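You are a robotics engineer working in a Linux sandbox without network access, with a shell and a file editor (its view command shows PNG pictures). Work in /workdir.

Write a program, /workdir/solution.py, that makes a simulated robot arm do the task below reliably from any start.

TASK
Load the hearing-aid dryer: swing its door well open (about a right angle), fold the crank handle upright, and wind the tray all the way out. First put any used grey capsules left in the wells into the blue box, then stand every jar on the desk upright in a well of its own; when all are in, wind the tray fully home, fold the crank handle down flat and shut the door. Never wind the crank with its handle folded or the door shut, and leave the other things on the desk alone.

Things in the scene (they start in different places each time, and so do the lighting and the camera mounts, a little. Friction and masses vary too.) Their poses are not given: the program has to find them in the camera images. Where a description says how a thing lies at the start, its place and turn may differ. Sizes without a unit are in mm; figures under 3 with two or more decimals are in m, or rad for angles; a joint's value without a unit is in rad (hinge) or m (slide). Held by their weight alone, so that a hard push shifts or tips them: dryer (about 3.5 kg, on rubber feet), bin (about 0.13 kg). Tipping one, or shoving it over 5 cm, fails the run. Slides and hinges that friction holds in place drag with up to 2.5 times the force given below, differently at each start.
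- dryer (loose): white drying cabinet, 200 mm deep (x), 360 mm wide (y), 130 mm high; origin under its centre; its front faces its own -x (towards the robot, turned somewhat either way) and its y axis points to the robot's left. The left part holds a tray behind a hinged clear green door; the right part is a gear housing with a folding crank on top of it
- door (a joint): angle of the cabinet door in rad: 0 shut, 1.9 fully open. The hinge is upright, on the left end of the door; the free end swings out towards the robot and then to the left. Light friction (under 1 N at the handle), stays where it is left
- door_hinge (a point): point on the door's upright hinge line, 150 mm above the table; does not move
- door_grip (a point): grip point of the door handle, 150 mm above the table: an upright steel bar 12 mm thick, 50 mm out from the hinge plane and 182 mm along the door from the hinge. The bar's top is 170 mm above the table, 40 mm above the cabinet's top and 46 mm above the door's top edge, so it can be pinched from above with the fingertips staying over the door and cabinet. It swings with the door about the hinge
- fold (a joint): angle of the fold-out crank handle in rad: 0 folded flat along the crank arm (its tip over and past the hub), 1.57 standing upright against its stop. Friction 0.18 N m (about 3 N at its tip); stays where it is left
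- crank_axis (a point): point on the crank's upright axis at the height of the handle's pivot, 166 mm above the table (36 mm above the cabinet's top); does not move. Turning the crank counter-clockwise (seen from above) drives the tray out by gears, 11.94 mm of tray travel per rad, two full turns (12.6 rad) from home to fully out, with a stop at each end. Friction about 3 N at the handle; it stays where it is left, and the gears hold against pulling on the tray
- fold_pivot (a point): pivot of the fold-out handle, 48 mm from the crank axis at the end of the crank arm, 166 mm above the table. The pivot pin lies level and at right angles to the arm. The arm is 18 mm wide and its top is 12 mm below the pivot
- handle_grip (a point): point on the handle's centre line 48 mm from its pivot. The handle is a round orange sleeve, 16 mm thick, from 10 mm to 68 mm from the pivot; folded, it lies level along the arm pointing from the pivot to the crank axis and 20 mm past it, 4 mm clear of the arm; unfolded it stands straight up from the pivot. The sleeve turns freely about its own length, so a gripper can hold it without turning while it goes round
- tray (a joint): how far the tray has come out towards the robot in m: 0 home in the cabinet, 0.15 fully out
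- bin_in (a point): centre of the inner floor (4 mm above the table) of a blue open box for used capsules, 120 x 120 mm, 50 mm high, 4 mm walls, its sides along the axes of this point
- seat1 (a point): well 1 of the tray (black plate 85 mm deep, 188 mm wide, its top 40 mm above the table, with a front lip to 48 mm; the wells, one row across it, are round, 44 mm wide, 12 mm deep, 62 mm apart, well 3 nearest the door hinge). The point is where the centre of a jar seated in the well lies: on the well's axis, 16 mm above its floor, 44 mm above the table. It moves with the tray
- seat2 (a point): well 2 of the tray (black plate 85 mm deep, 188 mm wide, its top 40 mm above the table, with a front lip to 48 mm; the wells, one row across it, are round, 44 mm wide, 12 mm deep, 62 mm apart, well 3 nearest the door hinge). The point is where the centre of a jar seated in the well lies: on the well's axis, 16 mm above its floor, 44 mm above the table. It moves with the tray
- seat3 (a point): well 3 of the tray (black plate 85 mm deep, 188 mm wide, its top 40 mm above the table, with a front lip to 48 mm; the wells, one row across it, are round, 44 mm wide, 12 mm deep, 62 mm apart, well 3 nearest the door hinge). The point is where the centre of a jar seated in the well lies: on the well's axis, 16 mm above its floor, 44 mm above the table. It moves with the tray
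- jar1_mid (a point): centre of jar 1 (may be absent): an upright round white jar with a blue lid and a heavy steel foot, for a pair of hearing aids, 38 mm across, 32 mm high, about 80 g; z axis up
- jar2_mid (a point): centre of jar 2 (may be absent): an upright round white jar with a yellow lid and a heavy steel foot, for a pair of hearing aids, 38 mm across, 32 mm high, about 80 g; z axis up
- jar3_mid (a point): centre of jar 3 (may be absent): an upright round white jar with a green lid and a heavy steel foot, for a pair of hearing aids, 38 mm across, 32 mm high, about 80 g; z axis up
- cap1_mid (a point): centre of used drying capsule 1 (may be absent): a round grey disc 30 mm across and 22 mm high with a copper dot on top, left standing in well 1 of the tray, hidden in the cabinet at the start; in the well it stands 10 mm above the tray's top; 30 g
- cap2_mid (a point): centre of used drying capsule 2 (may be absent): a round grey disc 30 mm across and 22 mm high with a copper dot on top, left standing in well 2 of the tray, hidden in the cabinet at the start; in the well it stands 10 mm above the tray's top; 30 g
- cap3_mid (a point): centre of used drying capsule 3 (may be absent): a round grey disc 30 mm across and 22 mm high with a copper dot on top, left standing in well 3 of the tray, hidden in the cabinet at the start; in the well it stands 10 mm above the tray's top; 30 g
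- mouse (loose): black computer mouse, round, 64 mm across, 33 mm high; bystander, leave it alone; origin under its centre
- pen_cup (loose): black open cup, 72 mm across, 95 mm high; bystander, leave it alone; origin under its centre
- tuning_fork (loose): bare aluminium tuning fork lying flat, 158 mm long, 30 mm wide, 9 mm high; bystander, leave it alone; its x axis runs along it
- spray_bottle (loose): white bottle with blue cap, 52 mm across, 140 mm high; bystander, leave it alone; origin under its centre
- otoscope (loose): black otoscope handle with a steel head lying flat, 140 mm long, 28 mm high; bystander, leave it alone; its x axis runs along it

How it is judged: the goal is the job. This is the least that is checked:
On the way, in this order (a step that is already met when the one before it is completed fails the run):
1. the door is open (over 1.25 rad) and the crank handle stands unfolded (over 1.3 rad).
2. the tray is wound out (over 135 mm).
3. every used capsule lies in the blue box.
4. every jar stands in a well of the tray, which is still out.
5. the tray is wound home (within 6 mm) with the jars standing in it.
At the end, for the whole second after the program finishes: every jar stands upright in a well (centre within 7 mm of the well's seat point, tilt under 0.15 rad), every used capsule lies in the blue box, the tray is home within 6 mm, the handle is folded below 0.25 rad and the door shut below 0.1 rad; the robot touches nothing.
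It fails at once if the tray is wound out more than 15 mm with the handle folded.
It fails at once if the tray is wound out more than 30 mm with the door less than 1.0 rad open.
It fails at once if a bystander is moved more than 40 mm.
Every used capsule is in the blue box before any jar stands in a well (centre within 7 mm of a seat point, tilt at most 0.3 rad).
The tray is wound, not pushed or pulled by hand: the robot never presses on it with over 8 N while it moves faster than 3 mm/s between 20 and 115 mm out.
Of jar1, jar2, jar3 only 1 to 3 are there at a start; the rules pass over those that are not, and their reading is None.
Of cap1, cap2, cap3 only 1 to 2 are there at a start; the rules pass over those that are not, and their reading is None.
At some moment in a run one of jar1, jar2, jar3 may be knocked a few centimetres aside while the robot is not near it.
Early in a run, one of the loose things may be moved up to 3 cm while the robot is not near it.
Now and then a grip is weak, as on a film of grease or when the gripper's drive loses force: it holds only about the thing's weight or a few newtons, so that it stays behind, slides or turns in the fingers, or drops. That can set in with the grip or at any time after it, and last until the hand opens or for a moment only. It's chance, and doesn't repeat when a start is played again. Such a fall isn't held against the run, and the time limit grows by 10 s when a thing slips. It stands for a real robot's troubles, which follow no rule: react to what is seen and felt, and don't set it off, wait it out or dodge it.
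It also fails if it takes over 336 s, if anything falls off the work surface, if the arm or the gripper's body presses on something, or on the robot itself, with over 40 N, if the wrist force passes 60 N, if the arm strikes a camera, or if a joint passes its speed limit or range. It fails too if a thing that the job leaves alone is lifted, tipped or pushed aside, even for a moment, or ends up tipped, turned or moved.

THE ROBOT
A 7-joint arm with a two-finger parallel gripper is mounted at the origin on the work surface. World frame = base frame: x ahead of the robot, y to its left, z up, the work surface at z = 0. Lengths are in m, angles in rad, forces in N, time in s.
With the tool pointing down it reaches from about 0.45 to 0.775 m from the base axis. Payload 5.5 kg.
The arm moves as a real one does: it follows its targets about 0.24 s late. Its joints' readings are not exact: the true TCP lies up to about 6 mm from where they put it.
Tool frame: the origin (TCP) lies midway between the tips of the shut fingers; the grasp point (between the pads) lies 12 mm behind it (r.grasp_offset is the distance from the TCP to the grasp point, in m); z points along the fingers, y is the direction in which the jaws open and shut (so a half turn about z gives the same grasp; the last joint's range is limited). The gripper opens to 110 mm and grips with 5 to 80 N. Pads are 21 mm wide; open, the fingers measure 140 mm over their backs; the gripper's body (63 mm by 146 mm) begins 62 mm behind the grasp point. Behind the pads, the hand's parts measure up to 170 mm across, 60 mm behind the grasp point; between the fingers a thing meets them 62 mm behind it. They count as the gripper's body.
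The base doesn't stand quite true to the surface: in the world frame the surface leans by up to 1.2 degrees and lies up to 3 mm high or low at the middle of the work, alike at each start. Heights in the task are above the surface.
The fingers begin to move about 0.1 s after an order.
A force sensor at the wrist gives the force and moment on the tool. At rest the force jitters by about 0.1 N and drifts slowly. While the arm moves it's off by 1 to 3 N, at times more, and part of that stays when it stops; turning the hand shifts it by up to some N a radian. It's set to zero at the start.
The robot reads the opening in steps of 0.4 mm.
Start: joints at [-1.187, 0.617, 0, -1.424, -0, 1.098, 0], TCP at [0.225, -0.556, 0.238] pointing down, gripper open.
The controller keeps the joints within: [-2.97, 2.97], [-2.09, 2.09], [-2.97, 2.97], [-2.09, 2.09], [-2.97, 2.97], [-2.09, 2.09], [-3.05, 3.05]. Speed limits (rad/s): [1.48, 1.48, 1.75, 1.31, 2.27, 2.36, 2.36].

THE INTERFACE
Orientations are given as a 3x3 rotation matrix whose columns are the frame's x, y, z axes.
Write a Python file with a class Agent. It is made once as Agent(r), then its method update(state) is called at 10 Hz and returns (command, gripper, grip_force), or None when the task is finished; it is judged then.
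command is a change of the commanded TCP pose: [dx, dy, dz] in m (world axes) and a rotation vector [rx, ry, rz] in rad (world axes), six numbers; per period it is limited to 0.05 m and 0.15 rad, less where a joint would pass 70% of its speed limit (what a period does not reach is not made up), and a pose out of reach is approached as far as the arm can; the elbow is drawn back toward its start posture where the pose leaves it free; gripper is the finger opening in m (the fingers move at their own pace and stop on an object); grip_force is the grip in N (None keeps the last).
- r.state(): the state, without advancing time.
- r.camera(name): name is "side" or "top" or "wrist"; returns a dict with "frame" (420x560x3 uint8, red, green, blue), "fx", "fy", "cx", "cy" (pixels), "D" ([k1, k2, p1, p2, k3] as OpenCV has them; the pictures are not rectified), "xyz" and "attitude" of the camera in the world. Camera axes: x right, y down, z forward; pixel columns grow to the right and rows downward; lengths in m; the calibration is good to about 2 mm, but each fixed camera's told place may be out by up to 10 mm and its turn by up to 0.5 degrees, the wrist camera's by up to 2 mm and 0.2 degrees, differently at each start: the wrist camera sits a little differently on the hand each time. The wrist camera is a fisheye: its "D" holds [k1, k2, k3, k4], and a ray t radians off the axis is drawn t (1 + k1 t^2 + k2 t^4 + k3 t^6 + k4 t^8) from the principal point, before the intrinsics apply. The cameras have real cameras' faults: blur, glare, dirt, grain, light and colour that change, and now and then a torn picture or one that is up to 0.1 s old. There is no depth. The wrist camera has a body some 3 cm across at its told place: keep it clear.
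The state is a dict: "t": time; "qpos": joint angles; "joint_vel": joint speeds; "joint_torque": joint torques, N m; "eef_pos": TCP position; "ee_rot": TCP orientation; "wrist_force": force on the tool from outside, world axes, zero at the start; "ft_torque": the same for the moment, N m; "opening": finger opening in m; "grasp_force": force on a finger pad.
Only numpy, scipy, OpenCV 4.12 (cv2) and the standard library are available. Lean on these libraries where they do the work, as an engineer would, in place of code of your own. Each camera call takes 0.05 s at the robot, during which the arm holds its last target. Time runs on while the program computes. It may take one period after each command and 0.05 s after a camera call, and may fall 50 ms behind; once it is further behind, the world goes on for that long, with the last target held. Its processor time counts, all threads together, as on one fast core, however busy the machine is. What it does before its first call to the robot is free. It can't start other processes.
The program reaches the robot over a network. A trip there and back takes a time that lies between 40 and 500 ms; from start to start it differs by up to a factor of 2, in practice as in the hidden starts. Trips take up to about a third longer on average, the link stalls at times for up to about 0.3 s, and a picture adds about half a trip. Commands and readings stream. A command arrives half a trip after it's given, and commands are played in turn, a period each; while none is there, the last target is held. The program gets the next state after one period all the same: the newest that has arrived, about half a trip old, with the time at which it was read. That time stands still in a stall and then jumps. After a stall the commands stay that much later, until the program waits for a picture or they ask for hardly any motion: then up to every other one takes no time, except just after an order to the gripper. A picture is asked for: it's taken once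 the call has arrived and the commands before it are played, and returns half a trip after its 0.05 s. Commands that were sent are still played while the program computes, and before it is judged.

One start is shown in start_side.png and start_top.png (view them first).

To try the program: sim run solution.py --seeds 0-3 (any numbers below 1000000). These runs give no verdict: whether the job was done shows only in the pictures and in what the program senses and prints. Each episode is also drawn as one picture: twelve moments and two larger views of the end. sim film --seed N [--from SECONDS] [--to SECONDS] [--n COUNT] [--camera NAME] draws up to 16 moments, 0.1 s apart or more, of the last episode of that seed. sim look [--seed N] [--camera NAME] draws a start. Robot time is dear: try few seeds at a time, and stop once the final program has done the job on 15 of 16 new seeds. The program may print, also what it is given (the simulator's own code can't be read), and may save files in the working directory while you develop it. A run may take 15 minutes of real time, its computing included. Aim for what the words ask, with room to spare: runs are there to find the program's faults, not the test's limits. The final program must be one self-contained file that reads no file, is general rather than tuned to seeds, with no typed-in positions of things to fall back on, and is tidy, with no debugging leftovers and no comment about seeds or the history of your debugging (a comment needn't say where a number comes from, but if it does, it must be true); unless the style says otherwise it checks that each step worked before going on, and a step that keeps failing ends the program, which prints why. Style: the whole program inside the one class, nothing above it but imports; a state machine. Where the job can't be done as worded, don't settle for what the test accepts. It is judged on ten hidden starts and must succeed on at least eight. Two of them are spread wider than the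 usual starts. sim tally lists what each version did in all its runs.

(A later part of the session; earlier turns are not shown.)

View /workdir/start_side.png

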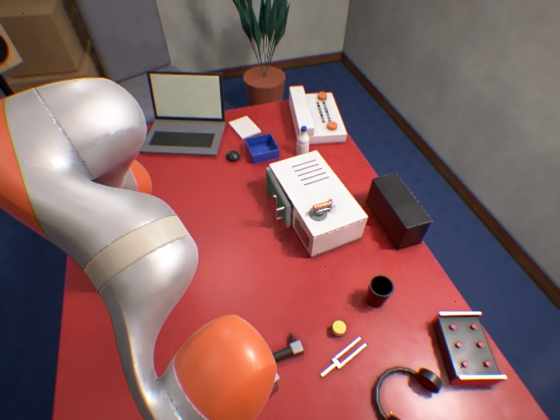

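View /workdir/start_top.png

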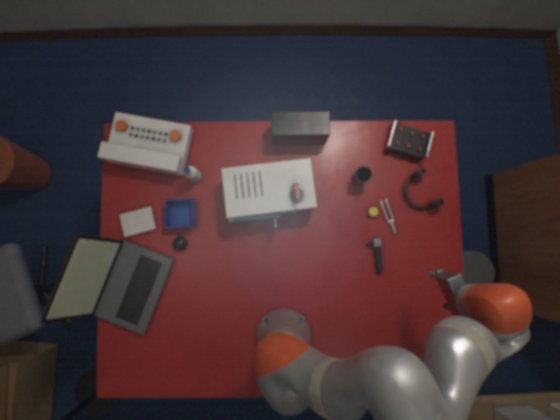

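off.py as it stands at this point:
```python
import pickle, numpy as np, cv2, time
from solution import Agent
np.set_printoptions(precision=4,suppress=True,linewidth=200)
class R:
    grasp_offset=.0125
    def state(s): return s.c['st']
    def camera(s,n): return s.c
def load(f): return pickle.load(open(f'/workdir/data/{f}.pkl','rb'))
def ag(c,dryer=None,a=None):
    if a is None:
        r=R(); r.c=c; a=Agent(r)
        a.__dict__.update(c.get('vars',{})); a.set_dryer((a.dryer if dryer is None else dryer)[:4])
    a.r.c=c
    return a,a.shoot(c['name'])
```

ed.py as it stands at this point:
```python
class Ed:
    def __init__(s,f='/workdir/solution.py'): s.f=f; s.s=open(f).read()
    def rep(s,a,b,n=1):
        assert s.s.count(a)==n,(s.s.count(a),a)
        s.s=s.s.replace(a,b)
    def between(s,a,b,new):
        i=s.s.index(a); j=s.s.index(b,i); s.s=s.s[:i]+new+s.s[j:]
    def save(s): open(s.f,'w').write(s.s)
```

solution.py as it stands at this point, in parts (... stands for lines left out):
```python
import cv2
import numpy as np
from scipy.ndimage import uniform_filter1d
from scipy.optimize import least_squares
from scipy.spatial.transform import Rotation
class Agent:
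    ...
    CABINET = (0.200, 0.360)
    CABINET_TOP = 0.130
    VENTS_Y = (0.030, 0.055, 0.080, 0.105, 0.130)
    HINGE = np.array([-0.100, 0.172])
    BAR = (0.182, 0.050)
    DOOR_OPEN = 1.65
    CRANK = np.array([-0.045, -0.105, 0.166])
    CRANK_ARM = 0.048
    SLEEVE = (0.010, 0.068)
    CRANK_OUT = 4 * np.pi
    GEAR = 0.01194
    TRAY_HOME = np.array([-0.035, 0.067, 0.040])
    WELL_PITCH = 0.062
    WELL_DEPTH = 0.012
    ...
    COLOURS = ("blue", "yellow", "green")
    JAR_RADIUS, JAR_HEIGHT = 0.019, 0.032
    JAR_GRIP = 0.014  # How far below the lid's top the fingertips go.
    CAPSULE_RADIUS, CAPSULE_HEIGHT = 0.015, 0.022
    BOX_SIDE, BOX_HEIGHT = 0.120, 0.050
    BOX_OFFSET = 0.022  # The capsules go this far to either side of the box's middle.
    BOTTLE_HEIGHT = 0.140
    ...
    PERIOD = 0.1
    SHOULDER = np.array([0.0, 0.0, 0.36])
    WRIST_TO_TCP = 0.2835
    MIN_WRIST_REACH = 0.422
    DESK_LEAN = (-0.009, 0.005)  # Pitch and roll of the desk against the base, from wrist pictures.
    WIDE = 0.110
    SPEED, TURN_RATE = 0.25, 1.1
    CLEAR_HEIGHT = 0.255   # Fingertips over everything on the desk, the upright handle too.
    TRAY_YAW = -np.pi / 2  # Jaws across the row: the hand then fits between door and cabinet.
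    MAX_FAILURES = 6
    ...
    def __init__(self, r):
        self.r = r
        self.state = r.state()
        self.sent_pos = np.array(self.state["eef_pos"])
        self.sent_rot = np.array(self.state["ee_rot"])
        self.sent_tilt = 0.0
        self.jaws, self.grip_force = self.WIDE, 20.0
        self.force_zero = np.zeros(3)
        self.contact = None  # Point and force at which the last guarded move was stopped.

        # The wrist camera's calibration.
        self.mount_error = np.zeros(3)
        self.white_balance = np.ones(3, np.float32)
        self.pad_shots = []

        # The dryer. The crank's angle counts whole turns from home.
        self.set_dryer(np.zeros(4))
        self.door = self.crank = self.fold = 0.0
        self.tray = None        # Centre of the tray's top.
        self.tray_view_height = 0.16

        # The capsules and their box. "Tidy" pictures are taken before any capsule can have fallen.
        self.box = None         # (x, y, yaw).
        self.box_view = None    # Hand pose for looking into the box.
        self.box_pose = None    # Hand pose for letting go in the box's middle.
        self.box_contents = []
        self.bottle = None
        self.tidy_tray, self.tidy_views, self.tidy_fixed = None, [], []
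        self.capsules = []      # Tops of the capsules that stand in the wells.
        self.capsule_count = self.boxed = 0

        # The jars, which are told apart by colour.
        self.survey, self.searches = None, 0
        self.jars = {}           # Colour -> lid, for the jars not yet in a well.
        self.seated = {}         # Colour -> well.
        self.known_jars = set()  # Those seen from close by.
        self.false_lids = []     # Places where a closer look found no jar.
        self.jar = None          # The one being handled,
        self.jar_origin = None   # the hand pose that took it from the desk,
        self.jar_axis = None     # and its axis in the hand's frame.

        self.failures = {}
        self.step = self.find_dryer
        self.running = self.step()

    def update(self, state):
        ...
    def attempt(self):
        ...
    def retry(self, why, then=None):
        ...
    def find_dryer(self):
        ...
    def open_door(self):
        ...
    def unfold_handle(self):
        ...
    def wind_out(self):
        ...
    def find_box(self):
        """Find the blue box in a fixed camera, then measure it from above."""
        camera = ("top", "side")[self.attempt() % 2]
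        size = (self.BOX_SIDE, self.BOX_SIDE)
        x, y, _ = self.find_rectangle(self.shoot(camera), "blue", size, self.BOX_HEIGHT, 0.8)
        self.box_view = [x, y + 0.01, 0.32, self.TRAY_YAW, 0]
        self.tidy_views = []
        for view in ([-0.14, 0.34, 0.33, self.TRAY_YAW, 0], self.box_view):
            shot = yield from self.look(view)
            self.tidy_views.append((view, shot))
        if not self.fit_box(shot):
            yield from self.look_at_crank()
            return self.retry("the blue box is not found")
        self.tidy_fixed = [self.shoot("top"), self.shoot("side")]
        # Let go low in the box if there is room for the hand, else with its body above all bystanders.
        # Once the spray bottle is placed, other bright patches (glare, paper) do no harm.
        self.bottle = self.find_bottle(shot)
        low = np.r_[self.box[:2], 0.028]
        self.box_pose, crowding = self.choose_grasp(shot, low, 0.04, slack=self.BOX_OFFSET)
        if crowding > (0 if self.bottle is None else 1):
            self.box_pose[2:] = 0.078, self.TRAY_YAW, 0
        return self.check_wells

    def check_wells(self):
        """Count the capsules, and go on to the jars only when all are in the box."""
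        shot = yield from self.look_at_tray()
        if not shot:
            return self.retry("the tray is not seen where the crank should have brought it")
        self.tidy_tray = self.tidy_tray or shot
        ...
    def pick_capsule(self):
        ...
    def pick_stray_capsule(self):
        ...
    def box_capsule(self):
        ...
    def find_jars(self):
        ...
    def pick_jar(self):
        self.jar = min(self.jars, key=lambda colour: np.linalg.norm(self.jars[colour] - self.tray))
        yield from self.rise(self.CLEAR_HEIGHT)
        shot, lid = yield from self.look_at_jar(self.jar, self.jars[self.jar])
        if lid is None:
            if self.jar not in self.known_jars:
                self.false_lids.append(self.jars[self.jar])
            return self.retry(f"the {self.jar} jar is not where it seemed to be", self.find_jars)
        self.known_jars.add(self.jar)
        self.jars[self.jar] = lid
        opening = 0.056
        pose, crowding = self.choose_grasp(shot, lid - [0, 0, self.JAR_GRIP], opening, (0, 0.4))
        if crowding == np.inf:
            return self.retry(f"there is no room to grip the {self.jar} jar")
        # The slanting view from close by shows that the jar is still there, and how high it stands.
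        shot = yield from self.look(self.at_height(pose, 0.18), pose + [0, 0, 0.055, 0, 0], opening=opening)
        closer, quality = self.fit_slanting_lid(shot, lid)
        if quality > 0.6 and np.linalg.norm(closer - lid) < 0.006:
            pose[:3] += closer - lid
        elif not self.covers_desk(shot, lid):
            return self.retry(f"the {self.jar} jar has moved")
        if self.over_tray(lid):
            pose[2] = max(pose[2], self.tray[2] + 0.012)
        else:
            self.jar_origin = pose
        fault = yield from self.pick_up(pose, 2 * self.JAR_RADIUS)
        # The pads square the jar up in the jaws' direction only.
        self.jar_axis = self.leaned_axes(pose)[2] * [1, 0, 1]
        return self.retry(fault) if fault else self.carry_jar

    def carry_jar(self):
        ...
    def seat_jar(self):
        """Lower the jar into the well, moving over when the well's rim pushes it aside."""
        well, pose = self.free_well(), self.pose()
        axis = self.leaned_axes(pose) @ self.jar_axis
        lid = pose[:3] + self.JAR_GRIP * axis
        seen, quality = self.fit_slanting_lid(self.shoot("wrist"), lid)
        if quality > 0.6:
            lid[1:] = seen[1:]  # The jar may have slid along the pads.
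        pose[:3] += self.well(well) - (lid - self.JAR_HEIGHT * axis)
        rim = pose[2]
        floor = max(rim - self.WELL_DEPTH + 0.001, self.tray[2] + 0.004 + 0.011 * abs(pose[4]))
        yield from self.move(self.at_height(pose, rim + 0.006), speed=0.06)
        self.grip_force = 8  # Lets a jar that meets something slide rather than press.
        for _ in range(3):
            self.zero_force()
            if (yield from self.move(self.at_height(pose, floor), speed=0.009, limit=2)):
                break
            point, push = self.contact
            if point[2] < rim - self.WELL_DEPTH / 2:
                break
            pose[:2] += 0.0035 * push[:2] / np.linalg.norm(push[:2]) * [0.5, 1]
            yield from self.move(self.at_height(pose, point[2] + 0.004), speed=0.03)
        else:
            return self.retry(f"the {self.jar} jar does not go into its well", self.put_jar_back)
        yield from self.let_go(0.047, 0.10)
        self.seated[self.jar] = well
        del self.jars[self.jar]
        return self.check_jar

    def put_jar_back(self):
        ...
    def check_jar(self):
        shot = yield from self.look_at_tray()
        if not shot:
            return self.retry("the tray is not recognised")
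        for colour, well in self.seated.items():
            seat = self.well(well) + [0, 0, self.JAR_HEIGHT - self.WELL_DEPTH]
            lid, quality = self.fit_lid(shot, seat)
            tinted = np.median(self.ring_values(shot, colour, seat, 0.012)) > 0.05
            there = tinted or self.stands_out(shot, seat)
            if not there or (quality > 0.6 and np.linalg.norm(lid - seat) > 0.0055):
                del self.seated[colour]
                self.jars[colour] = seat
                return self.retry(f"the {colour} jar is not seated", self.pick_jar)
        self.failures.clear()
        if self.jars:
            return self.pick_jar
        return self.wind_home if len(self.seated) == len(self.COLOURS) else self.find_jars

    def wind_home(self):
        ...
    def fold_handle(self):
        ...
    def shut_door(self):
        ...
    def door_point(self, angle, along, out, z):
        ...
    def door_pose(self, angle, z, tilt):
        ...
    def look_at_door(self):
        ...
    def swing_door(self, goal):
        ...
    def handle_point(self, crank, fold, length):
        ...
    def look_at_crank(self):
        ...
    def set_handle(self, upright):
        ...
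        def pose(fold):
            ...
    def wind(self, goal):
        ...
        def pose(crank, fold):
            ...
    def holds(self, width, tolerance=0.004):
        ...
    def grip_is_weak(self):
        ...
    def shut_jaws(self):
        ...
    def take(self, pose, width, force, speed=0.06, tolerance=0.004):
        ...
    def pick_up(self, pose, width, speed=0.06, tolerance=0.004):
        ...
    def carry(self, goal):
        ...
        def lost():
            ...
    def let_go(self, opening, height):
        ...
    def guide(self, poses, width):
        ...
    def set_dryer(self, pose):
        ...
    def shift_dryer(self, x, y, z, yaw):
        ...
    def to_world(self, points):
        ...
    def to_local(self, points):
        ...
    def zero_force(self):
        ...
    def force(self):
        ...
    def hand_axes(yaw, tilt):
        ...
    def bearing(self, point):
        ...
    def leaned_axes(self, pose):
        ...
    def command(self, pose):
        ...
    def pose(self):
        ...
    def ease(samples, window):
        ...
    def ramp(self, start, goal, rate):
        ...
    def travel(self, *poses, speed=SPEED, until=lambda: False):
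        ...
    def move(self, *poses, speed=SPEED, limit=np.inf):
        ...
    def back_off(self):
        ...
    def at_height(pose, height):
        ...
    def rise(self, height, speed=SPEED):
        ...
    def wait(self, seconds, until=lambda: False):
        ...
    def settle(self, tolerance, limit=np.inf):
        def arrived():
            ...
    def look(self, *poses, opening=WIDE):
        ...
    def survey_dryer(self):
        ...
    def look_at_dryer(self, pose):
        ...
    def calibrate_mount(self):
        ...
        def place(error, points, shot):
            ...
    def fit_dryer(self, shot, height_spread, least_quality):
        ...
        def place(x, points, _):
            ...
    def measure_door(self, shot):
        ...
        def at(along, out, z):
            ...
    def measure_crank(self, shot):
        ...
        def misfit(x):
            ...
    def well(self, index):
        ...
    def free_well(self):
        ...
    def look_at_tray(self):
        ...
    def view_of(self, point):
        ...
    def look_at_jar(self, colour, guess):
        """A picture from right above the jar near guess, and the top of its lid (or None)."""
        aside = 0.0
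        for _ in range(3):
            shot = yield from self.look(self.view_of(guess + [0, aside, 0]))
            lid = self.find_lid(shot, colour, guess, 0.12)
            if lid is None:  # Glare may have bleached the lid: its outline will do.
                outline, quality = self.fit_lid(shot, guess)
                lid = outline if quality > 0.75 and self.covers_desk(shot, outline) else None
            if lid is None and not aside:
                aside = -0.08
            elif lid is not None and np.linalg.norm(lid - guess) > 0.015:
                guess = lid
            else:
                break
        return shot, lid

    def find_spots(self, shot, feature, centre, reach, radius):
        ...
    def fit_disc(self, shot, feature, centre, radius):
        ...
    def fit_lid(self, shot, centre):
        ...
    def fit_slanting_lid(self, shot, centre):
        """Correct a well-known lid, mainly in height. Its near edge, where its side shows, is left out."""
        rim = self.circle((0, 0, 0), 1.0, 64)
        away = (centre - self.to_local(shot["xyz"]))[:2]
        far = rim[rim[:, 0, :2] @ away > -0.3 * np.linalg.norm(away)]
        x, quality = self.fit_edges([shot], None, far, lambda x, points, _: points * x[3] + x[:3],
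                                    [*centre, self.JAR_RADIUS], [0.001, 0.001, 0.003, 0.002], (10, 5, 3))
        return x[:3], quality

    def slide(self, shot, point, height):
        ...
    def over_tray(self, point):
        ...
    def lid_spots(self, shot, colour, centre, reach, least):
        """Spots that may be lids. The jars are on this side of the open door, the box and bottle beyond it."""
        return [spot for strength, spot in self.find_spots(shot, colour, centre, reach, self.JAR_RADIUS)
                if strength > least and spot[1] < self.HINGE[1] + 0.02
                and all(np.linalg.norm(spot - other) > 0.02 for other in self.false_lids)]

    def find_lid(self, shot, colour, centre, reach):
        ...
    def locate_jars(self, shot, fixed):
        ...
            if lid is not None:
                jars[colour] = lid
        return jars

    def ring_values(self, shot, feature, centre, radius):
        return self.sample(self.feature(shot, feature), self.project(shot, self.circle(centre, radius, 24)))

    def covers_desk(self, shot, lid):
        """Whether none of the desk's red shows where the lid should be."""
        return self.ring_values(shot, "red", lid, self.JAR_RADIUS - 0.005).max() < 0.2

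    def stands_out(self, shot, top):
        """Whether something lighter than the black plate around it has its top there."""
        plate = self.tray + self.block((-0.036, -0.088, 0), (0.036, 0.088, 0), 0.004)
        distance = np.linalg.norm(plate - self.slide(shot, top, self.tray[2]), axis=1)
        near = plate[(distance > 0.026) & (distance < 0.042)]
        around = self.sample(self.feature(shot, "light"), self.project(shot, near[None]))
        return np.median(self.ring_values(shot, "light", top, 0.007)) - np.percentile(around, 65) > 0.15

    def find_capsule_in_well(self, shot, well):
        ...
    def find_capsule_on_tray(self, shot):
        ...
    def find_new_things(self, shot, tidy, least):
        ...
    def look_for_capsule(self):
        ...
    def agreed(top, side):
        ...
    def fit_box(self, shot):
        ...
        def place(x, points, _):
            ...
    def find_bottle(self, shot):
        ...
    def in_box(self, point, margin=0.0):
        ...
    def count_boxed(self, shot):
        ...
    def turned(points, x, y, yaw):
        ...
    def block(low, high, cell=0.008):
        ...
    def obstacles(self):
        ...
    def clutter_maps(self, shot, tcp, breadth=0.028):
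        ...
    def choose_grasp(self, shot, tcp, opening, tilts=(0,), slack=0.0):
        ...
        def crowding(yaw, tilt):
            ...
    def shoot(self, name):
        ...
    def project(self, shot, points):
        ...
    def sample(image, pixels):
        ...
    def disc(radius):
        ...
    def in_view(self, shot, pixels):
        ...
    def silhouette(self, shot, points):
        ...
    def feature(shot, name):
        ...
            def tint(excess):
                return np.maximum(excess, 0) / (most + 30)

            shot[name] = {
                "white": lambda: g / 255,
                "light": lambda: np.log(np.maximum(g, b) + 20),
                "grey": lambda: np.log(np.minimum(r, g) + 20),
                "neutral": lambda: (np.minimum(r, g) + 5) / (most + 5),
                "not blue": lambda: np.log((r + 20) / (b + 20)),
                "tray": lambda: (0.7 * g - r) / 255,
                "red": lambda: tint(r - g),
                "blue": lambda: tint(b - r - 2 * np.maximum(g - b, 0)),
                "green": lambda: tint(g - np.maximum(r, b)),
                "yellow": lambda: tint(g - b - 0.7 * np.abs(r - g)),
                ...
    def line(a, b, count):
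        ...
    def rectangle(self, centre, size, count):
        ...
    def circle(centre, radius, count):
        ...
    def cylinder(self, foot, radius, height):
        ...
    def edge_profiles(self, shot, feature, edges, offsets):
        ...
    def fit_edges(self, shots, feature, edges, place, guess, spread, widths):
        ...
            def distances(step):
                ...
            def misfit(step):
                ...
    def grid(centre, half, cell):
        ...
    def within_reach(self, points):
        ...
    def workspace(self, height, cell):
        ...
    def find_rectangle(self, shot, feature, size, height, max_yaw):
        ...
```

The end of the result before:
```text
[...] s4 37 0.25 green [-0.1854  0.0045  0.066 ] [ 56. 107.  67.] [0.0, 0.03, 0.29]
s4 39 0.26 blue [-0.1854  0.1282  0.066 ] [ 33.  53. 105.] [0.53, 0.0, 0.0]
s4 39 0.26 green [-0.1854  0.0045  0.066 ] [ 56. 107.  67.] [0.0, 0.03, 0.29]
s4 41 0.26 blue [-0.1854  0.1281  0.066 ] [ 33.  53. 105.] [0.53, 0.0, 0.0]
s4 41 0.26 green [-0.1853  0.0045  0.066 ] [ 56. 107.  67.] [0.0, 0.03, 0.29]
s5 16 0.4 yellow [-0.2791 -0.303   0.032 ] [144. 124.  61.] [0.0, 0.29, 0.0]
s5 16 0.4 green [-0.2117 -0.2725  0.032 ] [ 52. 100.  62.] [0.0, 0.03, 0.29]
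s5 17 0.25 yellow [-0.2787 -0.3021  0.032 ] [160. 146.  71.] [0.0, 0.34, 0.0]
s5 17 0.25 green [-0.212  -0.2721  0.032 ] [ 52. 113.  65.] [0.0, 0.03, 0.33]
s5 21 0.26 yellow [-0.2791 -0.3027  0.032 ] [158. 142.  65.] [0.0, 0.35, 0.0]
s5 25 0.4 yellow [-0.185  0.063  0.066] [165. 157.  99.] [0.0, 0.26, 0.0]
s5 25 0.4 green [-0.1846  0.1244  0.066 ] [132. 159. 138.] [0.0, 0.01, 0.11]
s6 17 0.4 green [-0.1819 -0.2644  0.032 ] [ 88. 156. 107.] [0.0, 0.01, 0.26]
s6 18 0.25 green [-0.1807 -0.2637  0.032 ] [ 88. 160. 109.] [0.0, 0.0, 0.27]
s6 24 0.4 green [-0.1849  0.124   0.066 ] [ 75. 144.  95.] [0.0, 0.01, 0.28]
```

```bash
cd /workdir && cat > t23.py <<'E'
from off import *
ims=[]
for sd in ('s0','s3','s7','s8','s9','s1','s4','s5','s6'):
    shots,log=load(sd)
    for i,c in enumerate(shots):
        if c['name']=='wrist' and c['step'] in('seat_jar',) and c['st']['opening']<0.045:
            a,shot=ag(c)
            p=a.to_local(c['st']['eef_pos']); lid=p+[0,0,0.014]
            x,q=a.fit_slanting_lid(shot,lid)
            print(sd,i,a.jar,round(p[2],3),x-lid,round(q,2))
            im=cv2.resize(c['frame'][:,:,::-1],None,fx=2,fy=2)
            for pp in a.project(shot,a.circle(lid,0.019,24)[:,0]): cv2.circle(im,tuple(int(2*v+1) for v in pp),1,(0,0,255))
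            ims.append(im[400:700,400:720])
while len(ims)%5: ims.append(ims[0]*0)
cv2.imwrite('m.png',np.vstack([np.hstack(ims[i:i+5]) for i in range(0,len(ims),5)]))
E
python3 t23.py
```

View /workdir/m.png

```text
s0 18 blue 0.085 [-0.0017  0.0001 -0.0013] 0.71
s3 19 green 0.087 [ 0.0003 -0.     -0.    ] 1.0
s3 23 blue 0.086 [ 0.0005 -0.0005 -0.0015] 0.67
s3 27 yellow 0.086 [-0.0001  0.0003  0.0014] 1.0
s7 18 blue 0.086 [-0.0004  0.0002 -0.    ] 1.0
s7 22 yellow 0.086 [-0.      0.0003  0.0011] 1.0
s7 28 green 0.086 [ 0.0003 -0.0002 -0.0006] 0.67
s8 20 green 0.085 [-0.0002  0.0001  0.0002] 1.0
s9 19 yellow 0.085 [-0.0001  0.0002  0.001 ] 1.0
s9 23 blue 0.085 [-0.0001 -0.0004 -0.0018] 0.89
s1 26 blue 0.082 [-0.0001  0.0002  0.0005] 1.0
s4 20 blue 0.082 [0.0009 0.0009 0.0056] 0.33
s4 24 yellow 0.082 [-0.0001  0.0003  0.0008] 0.86
s4 31 green 0.082 [0.0022 0.001  0.0076] 0.4
s5 19 green 0.082 [-0.001   0.002   0.0083] 0.34
s5 23 yellow 0.082 [-0.0003 -0.0001 -0.0008] 1.0
s6 20 green 0.082 [-0.0002  0.0001 -0.0002] 0.95
```

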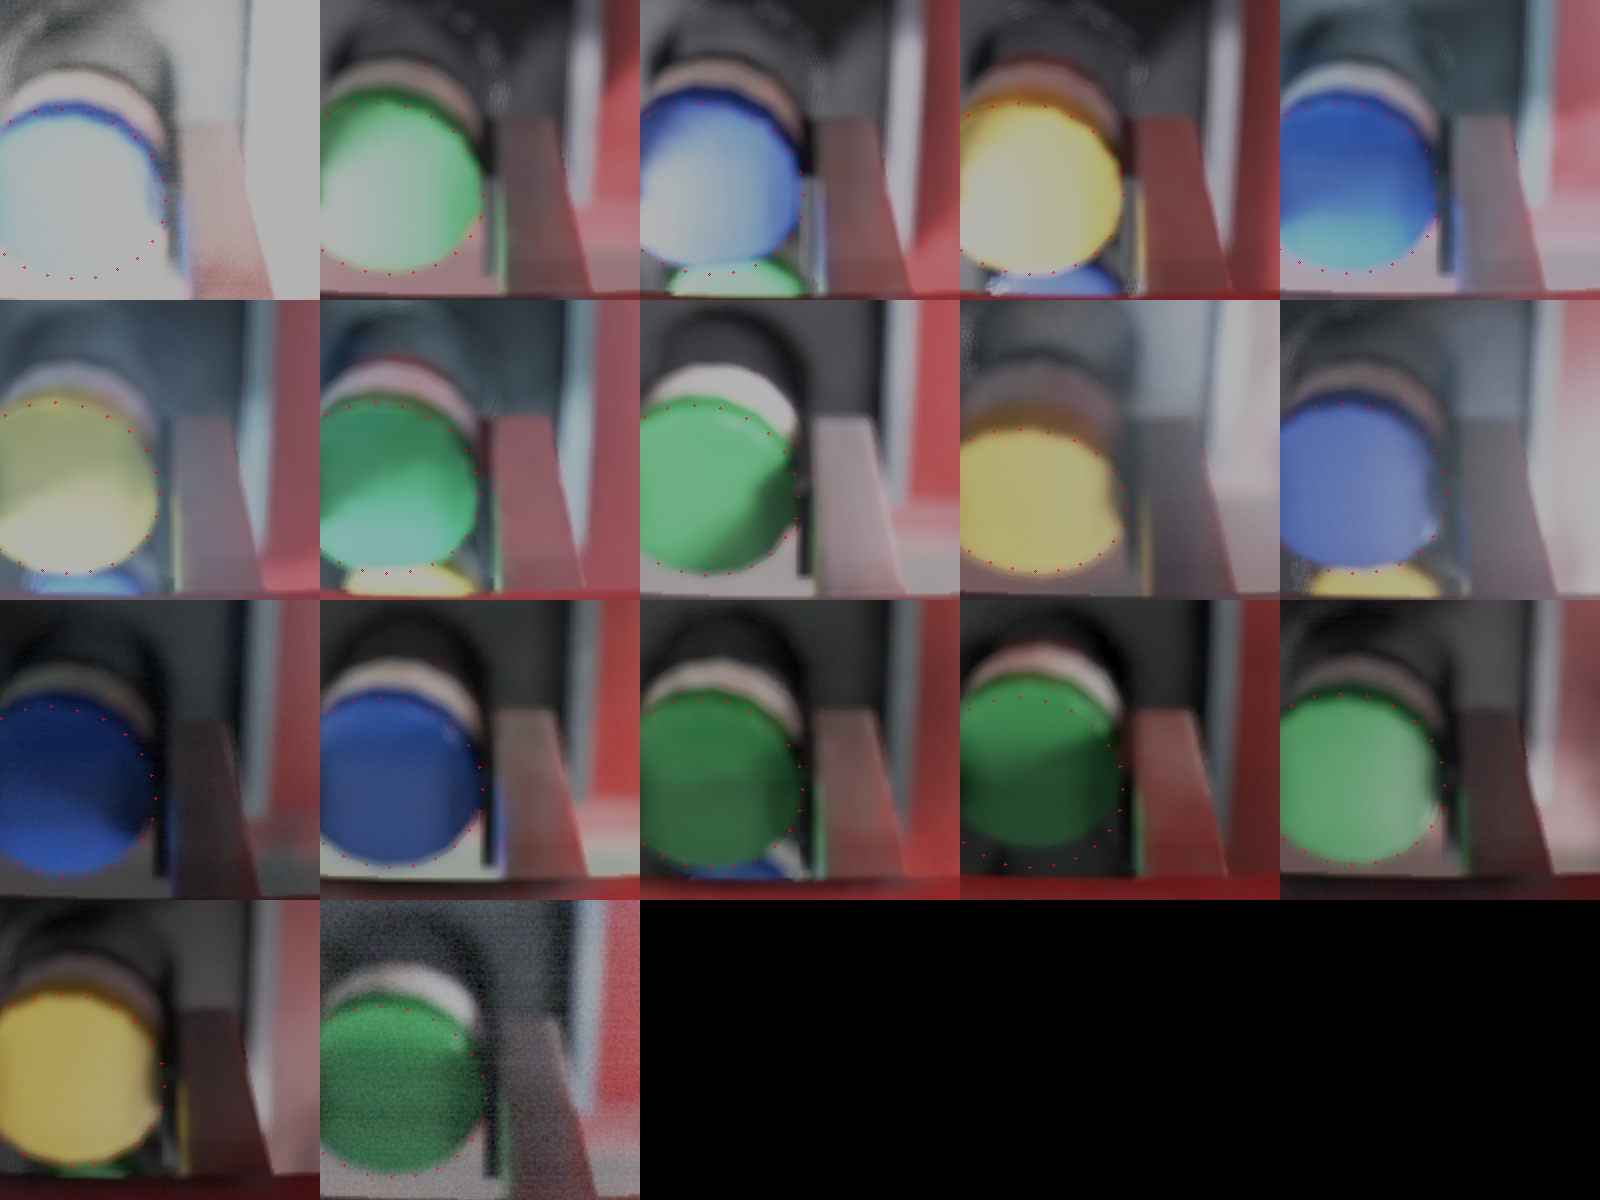

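```bash
cd /workdir && python3 - <<'E'
from ed import Ed
e=Ed()
e.rep('''"yellow": lambda: tint(g - b - 0.7 * np.abs(r - g)),''','''"yellow": lambda: tint(g - b - np.maximum(0.7 * (r - g), 1.6 * (g - r))),''')
e.rep('''        x, quality = self.fit_edges([shot], None, far, lambda x, points, _: points * x[3] + x[:3],
                                    [*centre, self.JAR_RADIUS], [0.001, 0.001, 0.003, 0.002], (10, 5, 3))
        return x[:3], quality
''','''        for feature in (None, self.jar):
            x, quality = self.fit_edges([shot], feature, far, lambda x, points, _: points * x[3] + x[:3],
                                        [*centre, self.JAR_RADIUS], [0.001, 0.001, 0.003, 0.002], (10, 5, 3))
            if quality > 0.6:
                break
        return x[:3], quality
''')
e.rep('''                if strength > least and spot[1] < self.HINGE[1] + 0.02
''','''                if strength > least and spot[1] < self.HINGE[1] + 0.02
                and not self.has_other_colour(shot, colour, spot)
''')
e.between('''    def covers_desk(self''','''    def stands_out''','''    def has_other_colour(self, shot, colour, lid):
        tints = {name: np.median(self.ring_values(shot, name, lid, 0.008)) for name in self.COLOURS}
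        return max(tints.values()) > tints[colour] + 0.04

    def hides_ground(self, shot, lid):
        """Whether something other than the black tray or the red desk shows where the lid should be."""
        if self.over_tray(lid):
            tinted = np.median(self.ring_values(shot, self.jar, lid, 0.012)) > 0.1
            return tinted or self.stands_out(shot, lid)
        return self.ring_values(shot, "red", lid, self.JAR_RADIUS - 0.005).max() < 0.2

''')
e.rep('''                lid = outline if quality > 0.75 and self.covers_desk(shot, outline) else None
''','''                if quality > 0.75 and self.shows_jar(shot, colour, outline):
                    lid = outline
''')
e.rep("self.covers_desk(shot, lid)","self.shows_jar(shot, self.jar, lid)")
e.between('''    def hides_ground(self''','''    def stands_out''','''    def shows_jar(self, shot, colour, lid):
        """Whether neither the black tray, the red desk nor another jar shows where the lid should be."""
        if self.has_other_colour(shot, colour, lid):
            return False
        if self.over_tray(lid):
            return self.stands_out(shot, lid) or np.median(self.ring_values(shot, colour, lid, 0.012)) > 0.05
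        return self.ring_values(shot, "red", lid, self.JAR_RADIUS - 0.005).max() < 0.2

''')
e.rep('''            tinted = np.median(self.ring_values(shot, colour, seat, 0.012)) > 0.05
            there = tinted or self.stands_out(shot, seat)
            if not there or (quality > 0.6 and np.linalg.norm(lid - seat) > 0.0055):
                del self.seated[colour]
''','''            askew = quality > 0.6 and np.linalg.norm(lid - seat) > 0.0055
            if askew or not self.shows_jar(shot, colour, seat):
                del self.seated[colour]
''')
e.rep('''        if self.over_tray(lid):
            pose[2] = max(pose[2], self.tray[2] + 0.012)
        else:
            self.jar_origin = pose
''','''        if self.over_tray(lid):
            pose[2] = max(pose[2], self.tray[2] + 0.012)
        else:
            self.jar_origin = pose
        self.jar_depth = lid[2] - pose[2]
''')
e.rep('''            pose[:3] += closer - lid
''','''            pose[:3] += closer - lid
            lid = closer
''')
e.rep("lid = pose[:3] + self.JAR_GRIP * axis","lid = pose[:3] + self.jar_depth * axis")
e.rep('''        self.jar_axis = None     # and''','''        self.jar_depth = None    # how far below its top the fingertips are,
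        self.jar_axis = None     # and''')
e.rep("rim - self.WELL_DEPTH + 0.001,","rim - self.WELL_DEPTH + 0.002,")
e.save()
E
python3 -m pyflakes solution.py; python3 t23.py; cat > t24.py <<'E'
from off import *
import time
for sd in ('s14','s0','s3','s7','s8','s9','s13','s1','s4','s5','s6'):
    shots,log=load(sd)
    c=[c for c in shots if c['name']=='wrist' and c['step']=='find_jars'][0]
    a,shot=ag(c); a.seated={}
    fx=[ag(c,a=a)[1] for c in shots if c['name']!='wrist' and c['step'] in('find_box','find_jars')][-2:]
    t=time.time(); J=a.locate_jars(shot,fx if len(fx)==2 else []); print(sd,round(time.time()-t,2),{k:v[:2].round(3).tolist() for k,v in J.items()})
    centre = np.r_[a.to_local([0.5, 0, 0])[:2], a.JAR_HEIGHT]
    for v in fx:
        print('    ',v['name'],{k:[p[:2].round(2).tolist() for p in a.lid_spots(v,k,centre,.6,.05)] for k in a.COLOURS})
    for i,c in enumerate(shots):
        if c['step']=='check_jar' or (c['step']=='check_wells' and 'vars' in c and c['vars']['boxed']):
            a,shot=ag(c); o=[]
            for w in range(3):
                seat=a.well(w)+[0,0,.02]
                o.append((''.join(k[0] for k in a.COLOURS if a.shows_jar(shot,k,seat)),bool(a.stands_out(shot,seat)),[round(float(np.median(a.ring_values(shot,f,seat,0.012))),2) for f in a.COLOURS]))
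            print('      ',i,a.seated,o)
E
python3 t24.py
```

```text
s0 18 blue 0.085 [-0.0017  0.0001 -0.0013] 0.71
s3 19 green 0.087 [ 0.0003 -0.     -0.    ] 1.0
s3 23 blue 0.086 [ 0.0005 -0.0005 -0.0015] 0.67
s3 27 yellow 0.086 [-0.0001  0.0003  0.0014] 1.0
s7 18 blue 0.086 [-0.0004  0.0002 -0.    ] 1.0
s7 22 yellow 0.086 [-0.      0.0003  0.0011] 1.0
s7 28 green 0.086 [ 0.0003 -0.0002 -0.0006] 0.67
s8 20 green 0.085 [-0.0002  0.0001  0.0002] 1.0
s9 19 yellow 0.085 [-0.0001  0.0002  0.001 ] 1.0
s9 23 blue 0.085 [-0.0001 -0.0004 -0.0018] 0.89
s1 26 blue 0.082 [-0.0001  0.0002  0.0005] 1.0
s4 20 blue 0.082 [-0.0003  0.0004  0.0011] 1.0
s4 24 yellow 0.082 [-0.0001  0.0003  0.0008] 0.86
s4 31 green 0.082 [-0.0003 -0.0006 -0.0037] 1.0
s5 19 green 0.082 [-0.0005  0.0004  0.0011] 1.0
s5 23 yellow 0.082 [-0.0003 -0.0001 -0.0008] 1.0
s6 20 green 0.082 [-0.0002  0.0001 -0.0002] 0.95
s14 0.6 {'blue': [-0.311, -0.187], 'yellow': [-0.199, -0.405], 'green': [-0.337, -0.294]}
     top {'blue': [[-0.31, -0.17]], 'yellow': [[-0.2, -0.39]], 'green': [[-0.34, -0.28]]}
     side {'blue': [[-0.31, -0.19]], 'yellow': [[-0.2, -0.41]], 'green': [[-0.34, -0.3]]}
       15 {} [('', False, [0.03, 0.0, 0.0]), ('', False, [0.05, 0.0, 0.0]), ('byg', True, [0.04, 0.0, 0.0])]
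s0 1.38 {'blue': [-0.101, -0.391]}
     top {'blue': [[-0.09, -0.39]], 'yellow': [], 'green': []}
     side {'blue': [[-0.1, -0.39]], 'yellow': [], 'green': []}
       14 {} [('', False, [0.0, 0.0, 0.01]), ('', False, [0.0, 0.0, 0.01]), ('', False, [0.01, 0.0, 0.0])]
       19 {'blue': 2} [('', False, [0.0, 0.0, 0.01]), ('', False, [0.0, 0.0, 0.01]), ('b', True, [0.3, 0.0, 0.0])]
s3 0.5 {'blue': [-0.182, -0.29], 'yellow': [-0.088, -0.33], 'green': [-0.199, -0.098]}
     top {'blue': [[-0.18, -0.29]], 'yellow': [[-0.08, -0.33], [-0.16, 0.1], [-0.2, 0.1], [-0.1, 0.09], [-0.1, 0.13], [-0.1, 0.06]], 'green': [[-0.2, -0.1]]}
     side {'blue': [[-0.18, -0.29]], 'yellow': [[-0.08, -0.33]], 'green': [[-0.2, -0.1]]}
       14 {} [('', False, [0.03, 0.0, 0.0]), ('', False, [0.03, 0.0, 0.0]), ('byg', True, [0.03, 0.0, 0.0])]
       20 {'green': 2} [('', False, [0.03, 0.0, 0.0]), ('', False, [0.04, 0.0, 0.0]), ('g', True, [0.0, 0.0, 0.27])]
       24 {'green': 2, 'blue': 1} [('', False, [0.03, 0.0, 0.0]), ('b', True, [0.54, 0.0, 0.0]), ('g', True, [0.0, 0.0, 0.27])]
       28 {'green': 2, 'blue': 1, 'yellow': 0} [('y', True, [0.0, 0.26, 0.0]), ('b', True, [0.54, 0.0, 0.0]), ('g', True, [0.0, 0.0, 0.27])]
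s7 0.49 {'blue': [-0.194, -0.123], 'yellow': [-0.202, -0.333], 'green': [-0.046, -0.316]}
     top {'blue': [[-0.19, -0.12]], 'yellow': [[-0.2, -0.33]], 'green': [[-0.04, -0.31]]}
     side {'blue': [[-0.2, -0.12]], 'yellow': [[-0.2, -0.33]], 'green': [[-0.05, -0.31]]}
       14 {} [('b', False, [0.15, 0.0, 0.0]), ('b', False, [0.15, 0.0, 0.0]), ('b', False, [0.15, 0.0, 0.0])]
       19 {'blue': 2} [('b', False, [0.15, 0.0, 0.0]), ('b', False, [0.15, 0.0, 0.0]), ('b', True, [0.59, 0.0, 0.0])]
       23 {'blue': 2, 'yellow': 1} [('b', False, [0.15, 0.0, 0.0]), ('y', True, [0.0, 0.37, 0.0]), ('b', True, [0.59, 0.0, 0.0])]
       29 {'blue': 2, 'yellow': 1, 'green': 0} [('g', True, [0.0, 0.0, 0.28]), ('y', True, [0.0, 0.36, 0.0]), ('b', True, [0.58, 0.0, 0.0])]
s8 1.39 {'green': [-0.213, -0.429]}
     top {'blue': [], 'yellow': [], 'green': [[-0.21, -0.43]]}
     side {'blue': [], 'yellow': [], 'green': [[-0.21, -0.44]]}
       16 {} [('', False, [0.04, 0.0, 0.0]), ('', False, [0.05, 0.0, 0.0]), ('', False, [0.04, 0.0, 0.0])]
       21 {'green': 2} [('', False, [0.04, 0.0, 0.0]), ('', False, [0.04, 0.0, 0.0]), ('g', True, [0.0, 0.0, 0.3])]
s9 0.93 {'blue': [-0.162, -0.417], 'yellow': [-0.343, -0.16]}
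     top {'blue': [[-0.15, -0.41]], 'yellow': [[-0.33, -0.15]], 'green': []}
     side {'blue': [[-0.17, -0.41], [-0.01, -0.31], [-0.19, 0.15]], 'yellow': [[-0.35, -0.16]], 'green': []}
       14 {} [('b', False, [0.07, 0.0, 0.0]), ('byg', True, [0.04, 0.0, 0.0]), ('b', False, [0.07, 0.0, 0.0])]
       20 {'yellow': 2} [('b', False, [0.07, 0.0, 0.0]), ('b', False, [0.07, 0.0, 0.0]), ('y', True, [0.0, 0.27, 0.0])]
       24 {'yellow': 2, 'blue': 1} [('b', False, [0.07, 0.0, 0.0]), ('b', True, [0.49, 0.0, 0.0]), ('y', True, [0.0, 0.27, 0.0])]
s13 0.55 {'blue': [-0.177, -0.238], 'yellow': [-0.046, -0.338], 'green': [-0.173, -0.16]}
     top {'blue': [[-0.17, -0.23]], 'yellow': [[-0.04, -0.33]], 'green': []}
     side {'blue': [[-0.18, -0.24]], 'yellow': [[-0.05, -0.34]], 'green': []}
       23 {} [('', False, [0.03, 0.0, 0.0]), ('', False, [0.03, 0.0, 0.0]), ('', False, [0.03, 0.0, 0.0])]
s1 1.41 {'blue': [0.01, -0.333]}
     top {'blue': [[0.0, -0.31], [0.13, -0.33], [-0.21, 0.12]], 'yellow': [], 'green': []}
     side {'blue': [[0.01, -0.34]], 'yellow': [], 'green': []}
       22 {} [('b', False, [0.06, 0.0, 0.0]), ('b', False, [0.07, 0.0, 0.0]), ('b', False, [0.08, 0.0, 0.0])]
       27 {'blue': 2} [('b', False, [0.06, 0.0, 0.0]), ('b', False, [0.07, 0.0, 0.0]), ('b', True, [0.56, 0.0, 0.0])]
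s4 1.09 {'blue': [-0.138, -0.262], 'green': [-0.12, -0.391]}
     top {'blue': [[-0.14, -0.25]], 'yellow': [], 'green': [[-0.13, -0.38]]}
     side {'blue': [[-0.14, -0.26]], 'yellow': [], 'green': [[-0.12, -0.39]]}
       15 {} [('', False, [0.01, 0.0, 0.0]), ('', False, [0.02, 0.0, 0.0]), ('byg', True, [0.02, 0.0, 0.0])]
       21 {'blue': 2} [('', False, [0.0, 0.0, 0.0]), ('', False, [0.02, 0.0, 0.0]), ('b', True, [0.52, 0.0, 0.0])]
       25 {'blue': 2, 'yellow': 1} [('', False, [0.01, 0.0, 0.0]), ('g', True, [0.0, 0.0, 0.33]), ('b', True, [0.53, 0.0, 0.0])]
       32 {'blue': 2, 'yellow': 1, 'green': 0} [('g', True, [0.0, 0.0, 0.29]), ('', False, [0.02, 0.0, 0.0]), ('b', True, [0.52, 0.0, 0.0])]
s5 0.87 {'yellow': [-0.279, -0.303], 'green': [-0.212, -0.272]}
     top {'blue': [[0.01, -0.35], [-0.22, 0.14]], 'yellow': [[-0.28, -0.3]], 'green': [[-0.21, -0.26]]}
     side {'blue': [], 'yellow': [[-0.28, -0.3]], 'green': [[-0.21, -0.27]]}
       15 {} [('', False, [0.0, 0.0, 0.0]), ('', False, [0.0, 0.0, 0.0]), ('', False, [0.0, 0.0, 0.0])]
       20 {'green': 2} [('', False, [0.0, 0.0, 0.0]), ('', False, [0.0, 0.0, 0.0]), ('g', True, [0.0, 0.0, 0.26])]
       24 {'green': 2, 'yellow': 1} [('', False, [0.0, 0.0, 0.0]), ('y', True, [0.0, 0.35, 0.0]), ('g', True, [0.0, 0.0, 0.26])]
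s6 1.39 {'green': [-0.182, -0.264]}
     top {'blue': [], 'yellow': [], 'green': [[-0.18, -0.26]]}
     side {'blue': [], 'yellow': [], 'green': [[-0.18, -0.26]]}
       15 {} [('b', False, [0.06, 0.0, 0.0]), ('b', False, [0.09, 0.0, 0.0]), ('byg', True, [0.07, 0.0, 0.0])]
       21 {'green': 2} [('b', False, [0.06, 0.0, 0.0]), ('b', False, [0.1, 0.0, 0.0]), ('g', True, [0.0, 0.0, 0.3])]
```

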